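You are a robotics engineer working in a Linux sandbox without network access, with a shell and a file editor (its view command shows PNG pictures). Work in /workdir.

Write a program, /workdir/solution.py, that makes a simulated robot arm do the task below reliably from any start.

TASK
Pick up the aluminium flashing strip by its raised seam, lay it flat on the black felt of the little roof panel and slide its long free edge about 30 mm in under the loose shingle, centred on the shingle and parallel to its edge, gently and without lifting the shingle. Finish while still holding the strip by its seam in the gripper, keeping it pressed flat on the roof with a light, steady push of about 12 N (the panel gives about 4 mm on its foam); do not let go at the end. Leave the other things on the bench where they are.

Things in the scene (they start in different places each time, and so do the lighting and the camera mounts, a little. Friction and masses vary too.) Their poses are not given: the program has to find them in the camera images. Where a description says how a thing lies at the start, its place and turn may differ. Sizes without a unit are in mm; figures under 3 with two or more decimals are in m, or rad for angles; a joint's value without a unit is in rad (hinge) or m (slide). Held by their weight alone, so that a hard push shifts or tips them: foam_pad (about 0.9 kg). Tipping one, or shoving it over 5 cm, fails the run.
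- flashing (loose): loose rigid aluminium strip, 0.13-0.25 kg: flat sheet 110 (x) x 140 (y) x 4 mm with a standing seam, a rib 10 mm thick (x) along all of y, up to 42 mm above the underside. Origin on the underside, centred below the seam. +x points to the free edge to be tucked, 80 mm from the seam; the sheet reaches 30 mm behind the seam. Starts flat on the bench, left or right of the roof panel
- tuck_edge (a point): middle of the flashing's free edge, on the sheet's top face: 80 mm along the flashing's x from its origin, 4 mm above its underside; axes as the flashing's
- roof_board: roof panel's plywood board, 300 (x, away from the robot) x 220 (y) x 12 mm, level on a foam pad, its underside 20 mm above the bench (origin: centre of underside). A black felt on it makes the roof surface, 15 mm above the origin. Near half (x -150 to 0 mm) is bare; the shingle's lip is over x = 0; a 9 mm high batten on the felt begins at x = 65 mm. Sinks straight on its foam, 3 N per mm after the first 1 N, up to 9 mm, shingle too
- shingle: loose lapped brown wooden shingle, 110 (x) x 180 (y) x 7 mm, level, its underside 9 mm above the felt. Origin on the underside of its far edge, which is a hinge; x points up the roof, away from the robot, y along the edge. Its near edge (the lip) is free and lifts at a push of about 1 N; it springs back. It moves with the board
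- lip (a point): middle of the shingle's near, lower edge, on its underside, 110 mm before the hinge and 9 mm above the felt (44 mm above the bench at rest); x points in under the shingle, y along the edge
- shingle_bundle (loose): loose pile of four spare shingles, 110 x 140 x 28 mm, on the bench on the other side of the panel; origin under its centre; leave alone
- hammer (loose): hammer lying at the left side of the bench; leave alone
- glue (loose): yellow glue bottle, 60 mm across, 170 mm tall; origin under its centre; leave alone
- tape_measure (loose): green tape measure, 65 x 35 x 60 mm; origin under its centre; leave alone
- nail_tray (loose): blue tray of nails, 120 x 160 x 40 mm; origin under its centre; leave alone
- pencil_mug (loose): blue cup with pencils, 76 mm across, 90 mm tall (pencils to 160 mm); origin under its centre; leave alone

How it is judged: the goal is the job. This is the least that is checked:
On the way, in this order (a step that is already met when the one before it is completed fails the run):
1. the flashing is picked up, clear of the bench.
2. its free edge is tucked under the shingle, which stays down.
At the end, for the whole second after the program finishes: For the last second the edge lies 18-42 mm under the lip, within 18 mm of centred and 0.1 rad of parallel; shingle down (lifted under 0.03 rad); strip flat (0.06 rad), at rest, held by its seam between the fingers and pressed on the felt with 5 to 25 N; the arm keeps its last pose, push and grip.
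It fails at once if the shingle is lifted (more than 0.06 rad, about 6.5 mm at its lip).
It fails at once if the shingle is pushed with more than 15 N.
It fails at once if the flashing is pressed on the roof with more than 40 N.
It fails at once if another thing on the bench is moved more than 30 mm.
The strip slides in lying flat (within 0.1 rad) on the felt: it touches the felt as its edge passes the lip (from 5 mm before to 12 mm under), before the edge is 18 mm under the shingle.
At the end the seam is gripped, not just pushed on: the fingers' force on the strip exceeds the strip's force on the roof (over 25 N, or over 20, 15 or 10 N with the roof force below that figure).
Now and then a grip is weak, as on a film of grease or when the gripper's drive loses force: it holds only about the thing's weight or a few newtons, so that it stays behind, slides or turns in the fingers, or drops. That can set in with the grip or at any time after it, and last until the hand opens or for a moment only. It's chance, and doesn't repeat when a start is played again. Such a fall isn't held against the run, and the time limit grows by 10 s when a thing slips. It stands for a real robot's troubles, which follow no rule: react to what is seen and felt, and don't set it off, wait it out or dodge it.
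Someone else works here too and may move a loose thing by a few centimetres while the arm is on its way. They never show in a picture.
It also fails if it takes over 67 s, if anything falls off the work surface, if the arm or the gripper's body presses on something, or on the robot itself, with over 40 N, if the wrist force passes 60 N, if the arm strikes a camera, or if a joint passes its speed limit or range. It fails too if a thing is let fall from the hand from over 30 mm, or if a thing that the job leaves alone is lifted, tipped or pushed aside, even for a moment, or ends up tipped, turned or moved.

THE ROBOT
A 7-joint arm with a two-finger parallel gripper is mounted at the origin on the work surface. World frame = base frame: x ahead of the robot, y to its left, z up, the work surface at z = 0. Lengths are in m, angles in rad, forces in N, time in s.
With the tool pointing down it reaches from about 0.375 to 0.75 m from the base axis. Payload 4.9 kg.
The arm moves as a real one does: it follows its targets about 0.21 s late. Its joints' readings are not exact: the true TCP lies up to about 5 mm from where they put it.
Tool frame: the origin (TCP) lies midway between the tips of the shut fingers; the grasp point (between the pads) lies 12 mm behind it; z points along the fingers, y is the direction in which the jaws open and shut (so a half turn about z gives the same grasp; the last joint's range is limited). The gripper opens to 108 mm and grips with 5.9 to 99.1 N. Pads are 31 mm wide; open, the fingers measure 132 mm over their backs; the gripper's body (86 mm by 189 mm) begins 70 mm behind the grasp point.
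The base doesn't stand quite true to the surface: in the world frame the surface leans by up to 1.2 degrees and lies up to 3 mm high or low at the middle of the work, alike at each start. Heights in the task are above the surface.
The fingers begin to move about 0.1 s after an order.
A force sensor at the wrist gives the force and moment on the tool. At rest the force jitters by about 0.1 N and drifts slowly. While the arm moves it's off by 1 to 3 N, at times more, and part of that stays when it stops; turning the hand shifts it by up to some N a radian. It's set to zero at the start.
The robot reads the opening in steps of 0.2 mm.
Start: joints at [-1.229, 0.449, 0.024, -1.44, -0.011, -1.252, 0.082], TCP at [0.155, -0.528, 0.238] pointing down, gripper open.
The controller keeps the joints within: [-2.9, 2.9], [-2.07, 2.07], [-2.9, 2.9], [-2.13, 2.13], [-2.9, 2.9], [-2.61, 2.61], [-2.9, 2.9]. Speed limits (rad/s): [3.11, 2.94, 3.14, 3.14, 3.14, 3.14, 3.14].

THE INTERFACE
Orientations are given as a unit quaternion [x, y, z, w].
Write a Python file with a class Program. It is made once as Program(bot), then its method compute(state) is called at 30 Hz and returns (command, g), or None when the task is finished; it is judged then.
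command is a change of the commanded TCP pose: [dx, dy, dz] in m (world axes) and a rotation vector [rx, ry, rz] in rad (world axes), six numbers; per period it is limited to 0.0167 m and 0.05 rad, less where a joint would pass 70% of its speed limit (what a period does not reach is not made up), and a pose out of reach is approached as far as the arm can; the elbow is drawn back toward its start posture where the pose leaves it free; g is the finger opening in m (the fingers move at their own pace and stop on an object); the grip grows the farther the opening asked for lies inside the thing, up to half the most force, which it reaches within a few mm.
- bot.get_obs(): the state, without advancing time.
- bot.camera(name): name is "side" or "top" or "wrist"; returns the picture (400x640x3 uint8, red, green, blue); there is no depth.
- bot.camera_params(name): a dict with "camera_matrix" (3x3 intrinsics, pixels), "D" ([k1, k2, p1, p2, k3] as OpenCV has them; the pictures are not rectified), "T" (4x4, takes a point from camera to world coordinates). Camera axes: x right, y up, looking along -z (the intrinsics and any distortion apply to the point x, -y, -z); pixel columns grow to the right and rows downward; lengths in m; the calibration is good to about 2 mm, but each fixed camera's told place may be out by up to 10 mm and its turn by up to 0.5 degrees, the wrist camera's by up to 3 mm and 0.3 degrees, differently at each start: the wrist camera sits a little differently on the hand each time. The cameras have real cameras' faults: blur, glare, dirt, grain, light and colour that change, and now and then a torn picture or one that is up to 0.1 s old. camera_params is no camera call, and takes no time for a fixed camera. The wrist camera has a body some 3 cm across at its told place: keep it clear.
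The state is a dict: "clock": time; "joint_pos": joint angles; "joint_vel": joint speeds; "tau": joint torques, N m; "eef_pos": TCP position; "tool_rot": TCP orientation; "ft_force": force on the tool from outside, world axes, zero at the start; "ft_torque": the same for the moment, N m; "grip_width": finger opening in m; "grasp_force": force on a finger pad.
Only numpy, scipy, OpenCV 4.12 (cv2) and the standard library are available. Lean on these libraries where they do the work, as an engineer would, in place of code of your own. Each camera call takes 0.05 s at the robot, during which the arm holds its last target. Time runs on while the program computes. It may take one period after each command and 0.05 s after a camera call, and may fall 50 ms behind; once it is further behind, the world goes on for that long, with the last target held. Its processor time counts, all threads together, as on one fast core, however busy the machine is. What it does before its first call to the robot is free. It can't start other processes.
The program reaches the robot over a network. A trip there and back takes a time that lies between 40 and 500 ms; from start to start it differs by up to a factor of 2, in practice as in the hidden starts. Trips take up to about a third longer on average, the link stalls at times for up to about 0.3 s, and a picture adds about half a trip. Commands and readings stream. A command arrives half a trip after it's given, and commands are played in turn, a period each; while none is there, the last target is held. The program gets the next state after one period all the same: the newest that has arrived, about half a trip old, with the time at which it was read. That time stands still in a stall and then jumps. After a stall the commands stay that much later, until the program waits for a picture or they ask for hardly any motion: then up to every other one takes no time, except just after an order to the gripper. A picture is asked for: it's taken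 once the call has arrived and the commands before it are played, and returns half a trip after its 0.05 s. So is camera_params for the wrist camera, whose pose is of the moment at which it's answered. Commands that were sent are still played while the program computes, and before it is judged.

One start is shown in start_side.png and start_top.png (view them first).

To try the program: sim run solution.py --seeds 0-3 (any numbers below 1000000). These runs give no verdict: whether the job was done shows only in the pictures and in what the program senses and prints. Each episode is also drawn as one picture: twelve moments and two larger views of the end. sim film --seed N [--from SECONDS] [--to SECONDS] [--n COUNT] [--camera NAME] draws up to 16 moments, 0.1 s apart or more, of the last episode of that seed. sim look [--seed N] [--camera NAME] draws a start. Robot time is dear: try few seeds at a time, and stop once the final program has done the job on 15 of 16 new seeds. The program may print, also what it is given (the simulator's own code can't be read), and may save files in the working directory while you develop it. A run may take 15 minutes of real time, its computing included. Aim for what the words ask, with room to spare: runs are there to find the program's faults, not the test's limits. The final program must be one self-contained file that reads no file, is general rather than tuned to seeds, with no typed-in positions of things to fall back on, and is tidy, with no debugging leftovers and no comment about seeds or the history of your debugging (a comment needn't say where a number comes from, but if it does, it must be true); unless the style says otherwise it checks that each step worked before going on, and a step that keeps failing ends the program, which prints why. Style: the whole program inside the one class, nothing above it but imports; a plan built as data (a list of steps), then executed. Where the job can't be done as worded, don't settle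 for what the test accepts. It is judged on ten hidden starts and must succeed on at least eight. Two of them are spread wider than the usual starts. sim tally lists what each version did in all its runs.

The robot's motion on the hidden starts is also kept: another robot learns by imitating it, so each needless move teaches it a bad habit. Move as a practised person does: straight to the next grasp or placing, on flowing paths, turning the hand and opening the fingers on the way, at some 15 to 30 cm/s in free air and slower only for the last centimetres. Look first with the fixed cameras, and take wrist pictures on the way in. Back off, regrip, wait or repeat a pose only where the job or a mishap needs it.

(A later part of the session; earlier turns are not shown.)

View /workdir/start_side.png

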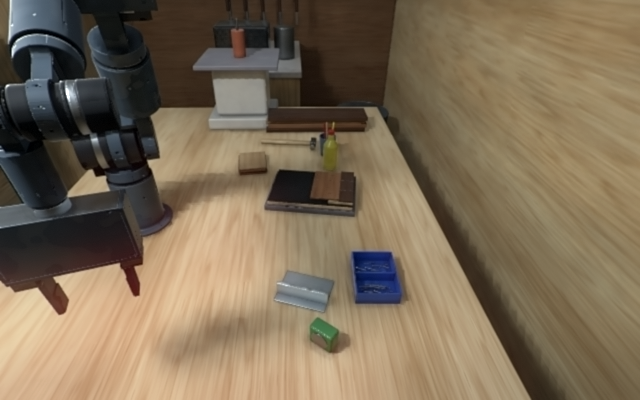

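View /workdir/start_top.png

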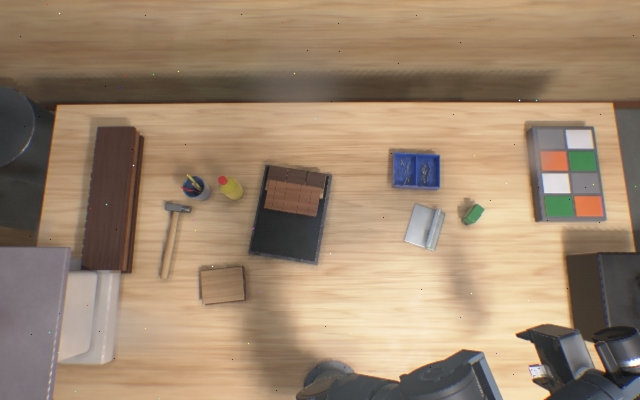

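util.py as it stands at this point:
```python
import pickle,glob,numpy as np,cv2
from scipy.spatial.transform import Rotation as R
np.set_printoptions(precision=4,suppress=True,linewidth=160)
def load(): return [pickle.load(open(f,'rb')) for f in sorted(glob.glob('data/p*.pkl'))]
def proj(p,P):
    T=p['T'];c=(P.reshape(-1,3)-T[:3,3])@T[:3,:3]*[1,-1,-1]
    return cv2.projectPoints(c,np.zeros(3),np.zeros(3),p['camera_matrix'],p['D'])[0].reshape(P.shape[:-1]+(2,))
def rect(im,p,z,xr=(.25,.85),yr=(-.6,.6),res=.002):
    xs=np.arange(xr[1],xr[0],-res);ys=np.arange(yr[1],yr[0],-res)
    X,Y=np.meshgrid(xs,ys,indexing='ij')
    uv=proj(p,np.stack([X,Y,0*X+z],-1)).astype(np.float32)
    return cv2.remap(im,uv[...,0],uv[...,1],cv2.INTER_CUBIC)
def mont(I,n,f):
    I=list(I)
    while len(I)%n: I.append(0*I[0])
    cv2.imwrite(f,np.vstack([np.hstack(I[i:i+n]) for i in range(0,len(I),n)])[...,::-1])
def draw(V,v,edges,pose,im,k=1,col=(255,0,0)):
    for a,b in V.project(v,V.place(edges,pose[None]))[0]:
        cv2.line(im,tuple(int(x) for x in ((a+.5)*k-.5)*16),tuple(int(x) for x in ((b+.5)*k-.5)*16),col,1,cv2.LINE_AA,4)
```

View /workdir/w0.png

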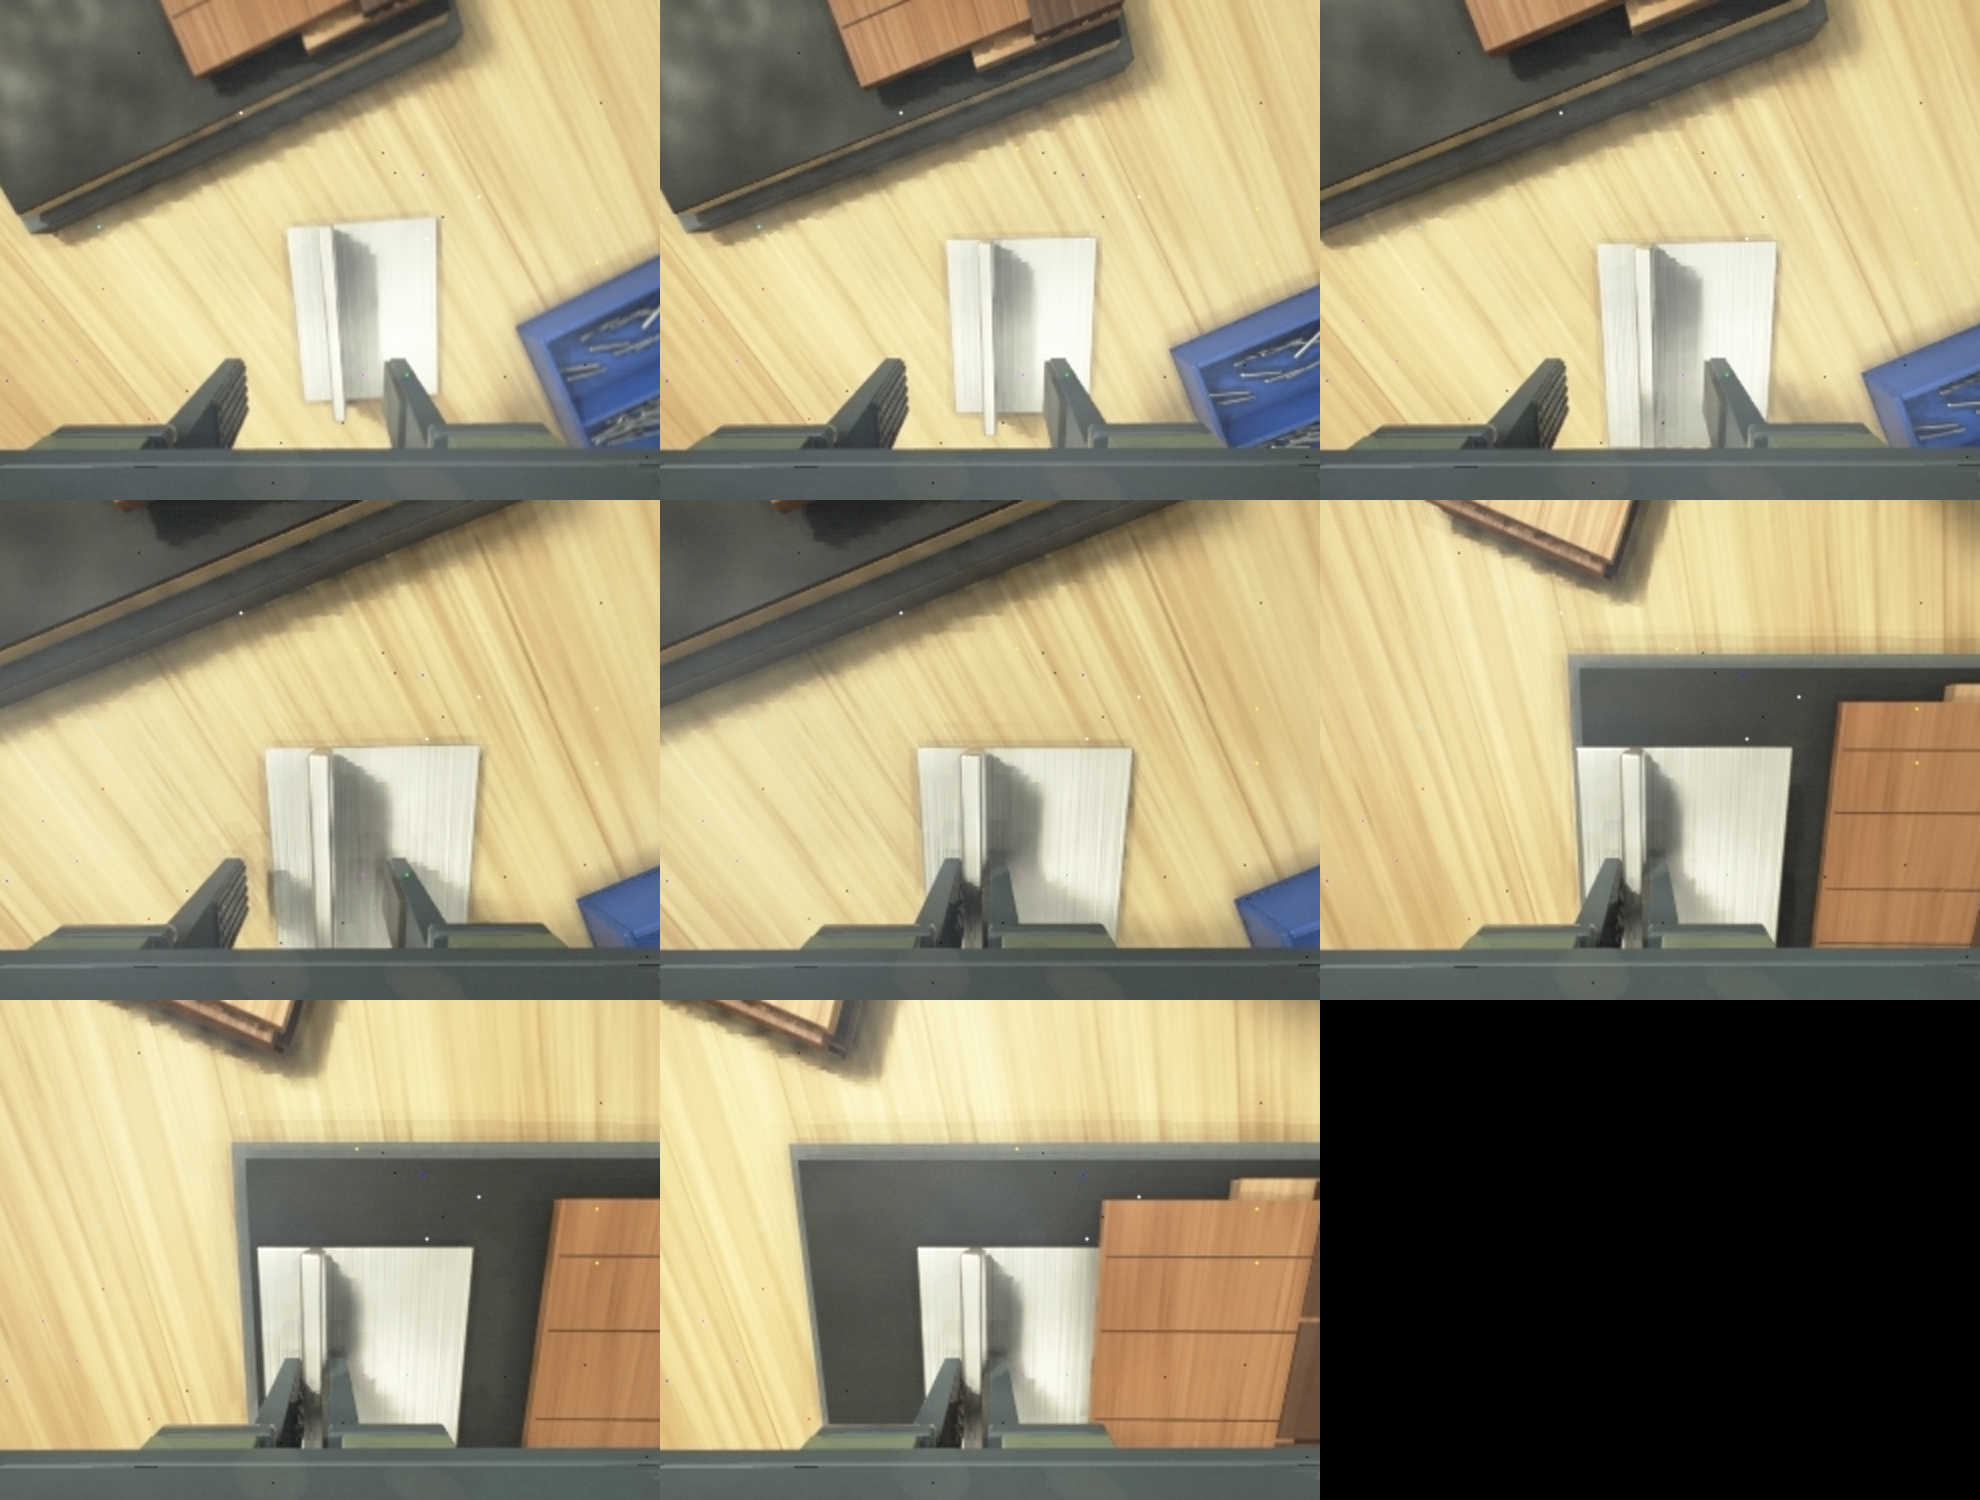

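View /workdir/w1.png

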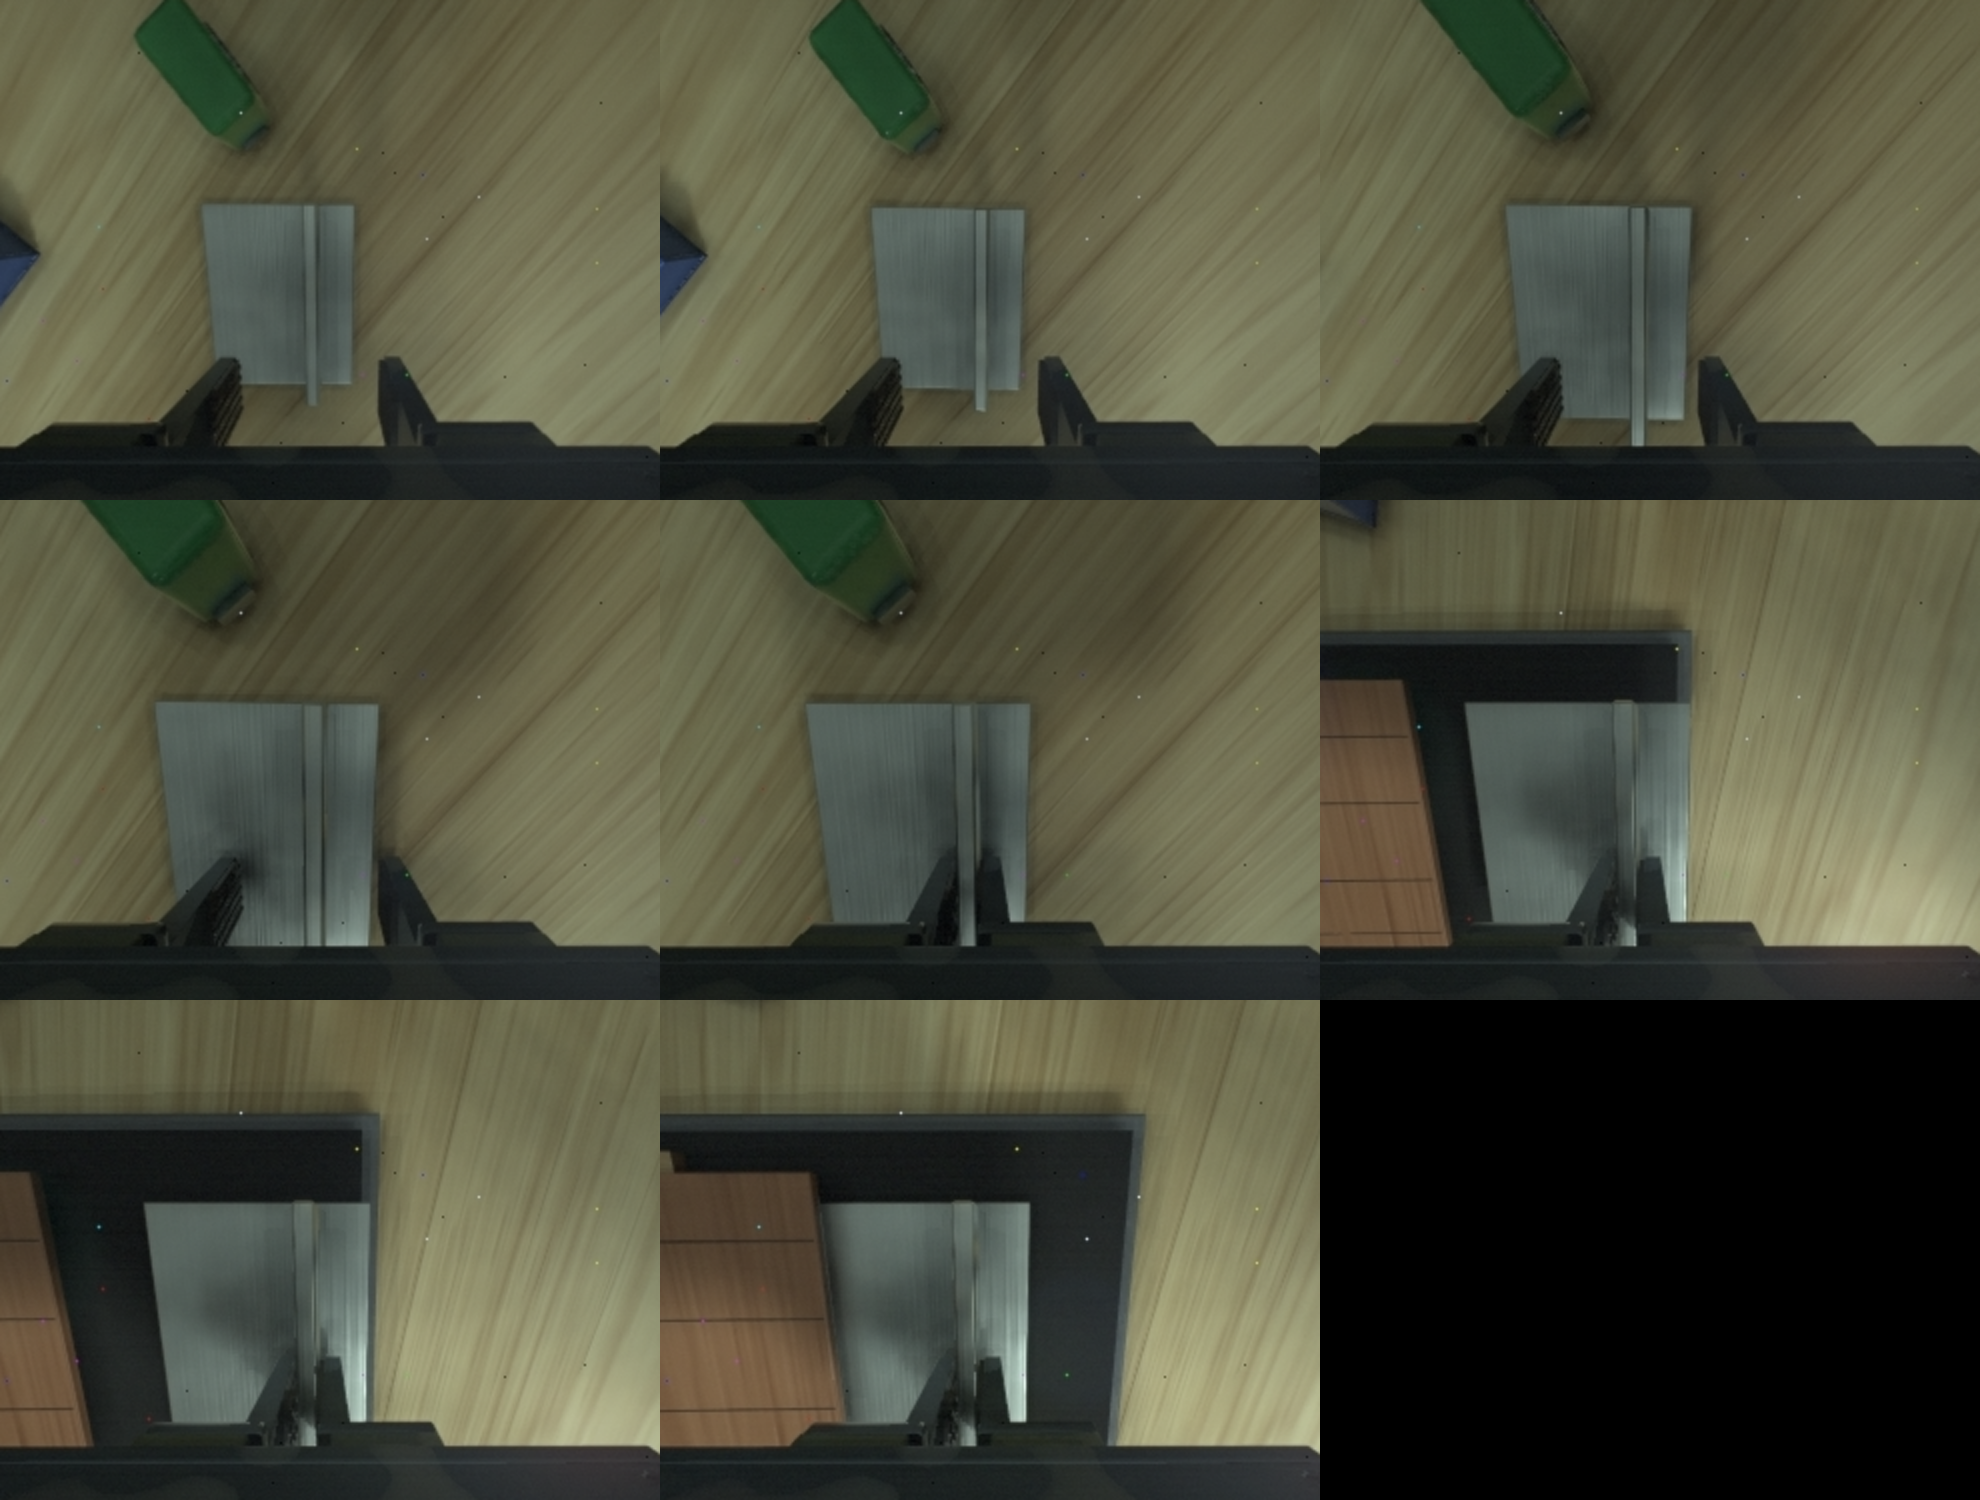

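```bash
cd /workdir; cat > t3.py <<'E'
from util import *
from scipy.optimize import least_squares
L=[pickle.load(open(f,'rb')) for f in sorted(glob.glob('log/e*.pkl'))]
S=[t[1] for l in L for t in l['tr'][::5]]
Q=np.array([s['joint_pos'] for s in S]);P=np.array([s['eef_pos'] for s in S])
print(Q.min(0),Q.max(0));print(Q[-1],P[-1], Q[60],P[60])
def rots(Q,sg):
    Rm=R.identity(len(Q));out=[]
    for i,a in enumerate('zyzyzyz'):
        Rm=Rm*R.from_euler(a,sg[i]*Q[:,i]);out.append(Rm.as_matrix())
    return out
sg=[1,1,1,-1,1,-1,1];o=rots(Q,sg)
A=np.stack([np.tile([0,0,1.],(len(Q),1)),o[1][:,:,2],o[3][:,:,2],o[5][:,:,2],o[0][:,:,0],o[1][:,:,0],o[3][:,:,0],o[1][:,:,1]],-1).reshape(-1,8)
for n in (4,8):
    x=np.linalg.lstsq(A[:,:n],P.ravel(),rcond=1e-5)[0];print(x,np.abs(A[:,:n]@x-P.ravel()).max())
    d,a,b,c=x[:4]
    D=np.sqrt(a*a+b*b+2*a*b*np.cos(2.13));print([np.sqrt(D*D-(z+c-d)**2) for z in (.02,.053,.1,.15)])
for l in L:
  for n,im,p,a,b in l['pics']: print(n,a['clock'],b['clock'],a['eef_pos'],b['eef_pos'])
E
python3 t3.py
```

```text
[-1.2288  0.3608 -0.1072 -1.9064 -0.2673 -1.2523 -1.237 ] [ 0.3565  0.8226  0.429  -1.367   0.0834 -0.6539  1.4072]
[ 0.0683  0.6418 -0.0389 -1.7239  0.0314 -0.7794  1.4072] [ 0.5272 -0.018   0.049 ] [-0.0609  0.5561  0.0538 -1.7044 -0.0363 -0.8819 -1.1839] [ 0.5286 -0.0522  0.0959]
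[0.3348 0.4718 0.3574 0.411 ] 0.050297351570493226
[np.float64(0.4027365953048257), np.float64(0.39339785789599224), np.float64(0.3747169438178977), np.float64(0.34683973565004)]
[ 0.3393  0.4946  0.3827  0.3843  0.0123 -0.0099  0.053  -0.0396] 0.04334693738134321
[np.float64(0.43128898222001355), np.float64(0.42500958717456766), np.float64(0.41135744187580764), np.float64(0.390151149220407)]
fly 3.4333 3.6417 [ 0.5417 -0.1872  0.1168] [ 0.5565 -0.1738  0.1119]
hover 4.1333 4.3417 [ 0.5599 -0.1723  0.1104] [ 0.5601 -0.1718  0.1102]
low 5.45 5.65 [ 0.5599 -0.1714  0.0619] [ 0.5601 -0.1716  0.0607]
open 7.05 7.2583 [ 0.5597 -0.1715  0.0208] [ 0.5602 -0.1717  0.0204]
shut 8.8583 9.0667 [ 0.5608 -0.1719  0.0205] [ 0.5608 -0.1719  0.0205]
roof 14.3667 14.6 [0.4859 0.1047 0.0904] [0.4861 0.105  0.0901]
landed 19.7417 19.925 [0.4858 0.1052 0.0501] [0.4858 0.1052 0.05  ]
end 31.0333 31.2333 [0.5385 0.0952 0.0498] [0.5386 0.0951 0.0497]
fly 3.5833 3.95 [ 0.4279 -0.4447  0.1204] [ 0.45   -0.4376  0.111 ]
hover 4.5167 4.8333 [ 0.4516 -0.4376  0.1103] [ 0.4518 -0.4374  0.1102]
low 6.0167 6.35 [ 0.4516 -0.437   0.0642] [ 0.4519 -0.4373  0.0607]
open 7.8167 8.1583 [ 0.4518 -0.4371  0.0223] [ 0.4518 -0.4372  0.0204]
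shut 9.8333 10.1833 [ 0.4519 -0.4374  0.0202] [ 0.4519 -0.4373  0.0202]
roof 15.5333 15.9 [ 0.4746 -0.028   0.0904] [ 0.4746 -0.0268  0.0899]
landed 21.25 21.575 [ 0.4746 -0.0272  0.0495] [ 0.4746 -0.0272  0.0495]
end 32.7583 33.0833 [ 0.5272 -0.018   0.049 ] [ 0.5273 -0.018   0.049 ]
```

```bash
cd /workdir; cat > t3.py <<'E'
from util import *
import itertools
from scipy.optimize import least_squares
L=[pickle.load(open(f,'rb')) for f in sorted(glob.glob('log/e*.pkl'))]
S=[t[1] for l in L for t in l['tr'][::5]]
Q=np.array([s['joint_pos'] for s in S]);P=np.array([s['eef_pos'] for s in S]);RT=R.from_quat([s['tool_rot'] for s in S])
def rots(Q,sg):
    Rm=R.identity(len(Q));out=[]
    for i,a in enumerate('zyzyzyz'):
        Rm=Rm*R.from_euler(a,sg[i]*Q[:,i]);out.append(Rm)
    return out
res=[]
for sg in itertools.product((1,-1),repeat=7):
    e=rots(Q,sg)[-1].inv()*RT;res.append(((e*e[0].inv()).magnitude().max(),sg))
res.sort();print(res[:3]);sg=res[0][1]
def des(Q):
    o=[r.as_matrix() for r in rots(Q,sg)]
    return np.stack([np.tile([0,0,1.],(len(Q),1)),o[1][:,:,2],o[3][:,:,2],o[5][:,:,2],o[0][:,:,0],o[1][:,:,0],o[3][:,:,0],o[1][:,:,1],o[5][:,:,0],o[3][:,:,1]],-1)
A=des(Q).reshape(-1,10)
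for n in (4,10):
    x=np.linalg.lstsq(A[:,:n],P.ravel(),rcond=1e-5)[0];print(x,np.abs(A[:,:n]@x-P.ravel()).max())
for q2 in np.arange(.3,.8,.05):
    q=np.array([[0,q2,0,-2.13,0,q2+2.13-np.pi,0]]);print(q2,des(q)[0]@x)
r=np.hypot(P[:,0],P[:,1]);i=np.argsort(r)[:3];print(r[i],P[i],Q[i])
E
python3 t3.py
```

```text
[(np.float64(7.193543165304905e-16), (1, 1, 1, -1, 1, -1, 1)), (np.float64(0.058225835695970986), (1, -1, 1, 1, 1, 1, 1)), (np.float64(0.5234548868149598), (1, -1, 1, 1, -1, 1, 1))]
[0.3348 0.4718 0.3574 0.411 ] 0.050297351570493226
[ 0.2927  0.4603  0.3807  0.353   0.0117 -0.0155 -0.002   0.0865  0.0121 -0.1262] 0.009693103825795718
0.3 [ 0.371  -0.0397  0.097 ]
0.35 [ 0.3784 -0.0397  0.0783]
0.39999999999999997 [ 0.3849 -0.0397  0.0592]
0.44999999999999996 [ 0.3904 -0.0397  0.0398]
0.49999999999999994 [ 0.3949 -0.0397  0.0201]
0.5499999999999999 [ 0.3984 -0.0397  0.0003]
0.5999999999999999 [ 0.4009 -0.0397 -0.0197]
0.6499999999999999 [ 0.4024 -0.0397 -0.0398]
0.7 [ 0.403  -0.0397 -0.06  ]
0.7499999999999999 [ 0.4025 -0.0397 -0.0802]
[0.4751 0.4752 0.4752] [[ 0.4744 -0.0275  0.0486]
 [ 0.4744 -0.0275  0.0486]
 [ 0.4744 -0.0272  0.0679]] [[ 0.0421  0.5694 -0.0508 -1.8717  0.0834 -0.7086  1.3276]
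 [ 0.0437  0.5695 -0.0518 -1.872   0.0823 -0.708   1.3292]
 [ 0.0934  0.5425 -0.0918 -1.8589  0.0688 -0.7443  1.3561]]
```

```bash
cd /workdir; cat >> t3.py <<'E'
def des(Q):
    o=[r.as_matrix() for r in rots(Q,sg)]
    return np.concatenate([np.tile(np.eye(3),(len(Q),1,1))]+o,-1)
A=des(Q).reshape(-1,24);x=np.linalg.lstsq(A,P.ravel(),rcond=1e-7)[0];print(x.reshape(-1,3),np.abs(A@x-P.ravel()).max())
for q2 in np.arange(.3,.8,.05):
    q=np.array([[0,q2,0,-2.13,0,q2+2.13-np.pi,0]]);p=des(q)[0]@x;print(q2,p,np.hypot(*p[:2]))
E
python3 t3.py | tail -19
```

```text
 [ 0.0934  0.5425 -0.0918 -1.8589  0.0688 -0.7443  1.3561]]
[[ 0.     -0.      0.1465]
 [ 0.      0.0416  0.1465]
 [ 0.      0.0416  0.2301]
 [-0.     -0.0363  0.2301]
 [ 0.     -0.0363  0.1824]
 [ 0.     -0.0252  0.1825]
 [ 0.     -0.0252  0.177 ]
 [-0.      0.      0.177 ]] 1.5543122344752192e-15
0.3 [ 0.3743 -0.0397  0.1023] 0.3763711042113309
0.35 [ 0.382  -0.0397  0.0834] 0.3840189965581792
0.39999999999999997 [ 0.3887 -0.0397  0.0641] 0.3907187716190918
0.44999999999999996 [ 0.3945 -0.0397  0.0445] 0.3964530892447993
0.49999999999999994 [ 0.3992 -0.0397  0.0247] 0.4012071395360122
0.5499999999999999 [ 0.403  -0.0397  0.0046] 0.4049686647708906
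0.5999999999999999 [ 0.4058 -0.0397 -0.0156] 0.4077279787093042
0.6499999999999999 [ 0.4075 -0.0397 -0.0359] 0.40947798252436907
0.7 [ 0.4083 -0.0397 -0.0563] 0.41021417683207706
0.7499999999999999 [ 0.408  -0.0397 -0.0768] 0.40993466946310686
```

```bash
cd /workdir; cat > probe2.py <<'E'
import numpy as np
from scipy.spatial.transform import Rotation as R
np.set_printoptions(precision=3,suppress=True,linewidth=200)
class Program:
    def __init__(s,bot): s.gen=s.run()
    def compute(s,st):
        s.st=st;c=next(s.gen,None)
        return None if c is None else (c,.05)
    def move(s,p,T,yaw=0):
        d=(p-s.p)/int(T*30);s.p=p
        for i in range(int(T*30)):
            yield np.r_[d,0,0,yaw/int(T*30)]
            if i%10==9: s.show()
        for i in range(20): yield np.zeros(6)
        print('goal r',np.hypot(*p[:2]),p);s.show()
    def show(s):
        e=s.st['eef_pos'];print(round(np.hypot(*e[:2]),4),e,R.from_quat(s.st['tool_rot']).as_matrix()[:2,2],s.st['joint_pos'])
    def run(s):
        s.p=np.array(s.st['eef_pos']);u=np.r_[s.p[:2]/np.hypot(*s.p[:2]),0];z=np.array([0,0,.053])
        yield from s.move(.43*u+z,1.5,1.5)
        yield from s.move(.34*u+z,2.5)
        yield from s.move(.43*u+z,1.5)
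E
sim run probe2.py --seeds 0
```

```text
seed 0: ran (8.86 s)
  peaks (forces smoothed over 0.04 s; joint_speed as a share of its limit): {'wrist_N': 1.0, 'joint_speed': 0.29}
  printed:
    0.5461 [ 0.154 -0.524  0.232] [ 0.    -0.001] [-1.232  0.444  0.03  -1.468 -0.014 -1.229  0.026]
    0.523 [ 0.148 -0.502  0.196] [ 0. -0.] [-1.254  0.421  0.064 -1.607 -0.029 -1.114 -0.241]
    0.4971 [ 0.14  -0.477  0.156] [0. 0.] [-1.277  0.409  0.098 -1.751 -0.047 -0.983 -0.541]
    0.4709 [ 0.133 -0.452  0.116] [ 0.    -0.002] [-1.3    0.41   0.131 -1.889 -0.07  -0.846 -0.845]
    goal r 0.43 [ 0.121 -0.413  0.053]
    0.4301 [ 0.121 -0.413  0.054] [-0. -0.] [-1.294  0.452  0.132 -2.066 -0.098 -0.629 -1.309]
    0.429 [ 0.121 -0.412  0.053] [ 0.    -0.001] [-1.272  0.457  0.103 -2.062 -0.077 -0.626 -1.332]
    0.4181 [ 0.118 -0.401  0.053] [-0.  0.] [-1.238  0.45   0.062 -2.08  -0.047 -0.613 -1.359]
    0.4061 [ 0.115 -0.39   0.053] [-0.  0.] [-1.192  0.444  0.007 -2.098 -0.005 -0.6   -1.397]
    0.3943 [ 0.111 -0.378  0.053] [ 0.    -0.001] [-1.131  0.443 -0.067 -2.11   0.052 -0.589 -1.45 ]
    0.3818 [ 0.108 -0.366  0.053] [0. 0.] [-1.055  0.451 -0.16  -2.118  0.127 -0.581 -1.521]
    0.37 [ 0.104 -0.355  0.053] [-0.  0.] [-0.975  0.465 -0.259 -2.122  0.212 -0.579 -1.602]
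    0.3584 [ 0.101 -0.344  0.053] [ 0.    -0.001] [-0.889  0.487 -0.368 -2.124  0.311 -0.581 -1.695]
    goal r 0.33999999999999997 [ 0.096 -0.326  0.053]
    0.3404 [ 0.096 -0.327  0.053] [ 0. -0.] [-0.761  0.534 -0.539 -2.125  0.48  -0.601 -1.857]
    0.3436 [ 0.097 -0.33   0.053] [0. 0.] [-0.763  0.539 -0.539 -2.116  0.481 -0.607 -1.857]
    0.3623 [ 0.102 -0.348  0.053] [-0.  0.] [-0.782  0.562 -0.53  -2.068  0.475 -0.63  -1.851]
    0.3818 [ 0.108 -0.366  0.053] [-0. -0.] [-0.801  0.586 -0.521 -2.017  0.469 -0.656 -1.844]
    0.4017 [ 0.113 -0.385  0.053] [-0. -0.] [-0.82   0.611 -0.512 -1.964  0.462 -0.682 -1.834]
    goal r 0.43 [ 0.121 -0.413  0.053]
    0.4304 [ 0.121 -0.413  0.053] [ 0. -0.] [-0.87   0.629 -0.459 -1.897  0.411 -0.709 -1.785]
seed 0 drawn, picture: /workdir/pics/film_27_0.png
1 run
```

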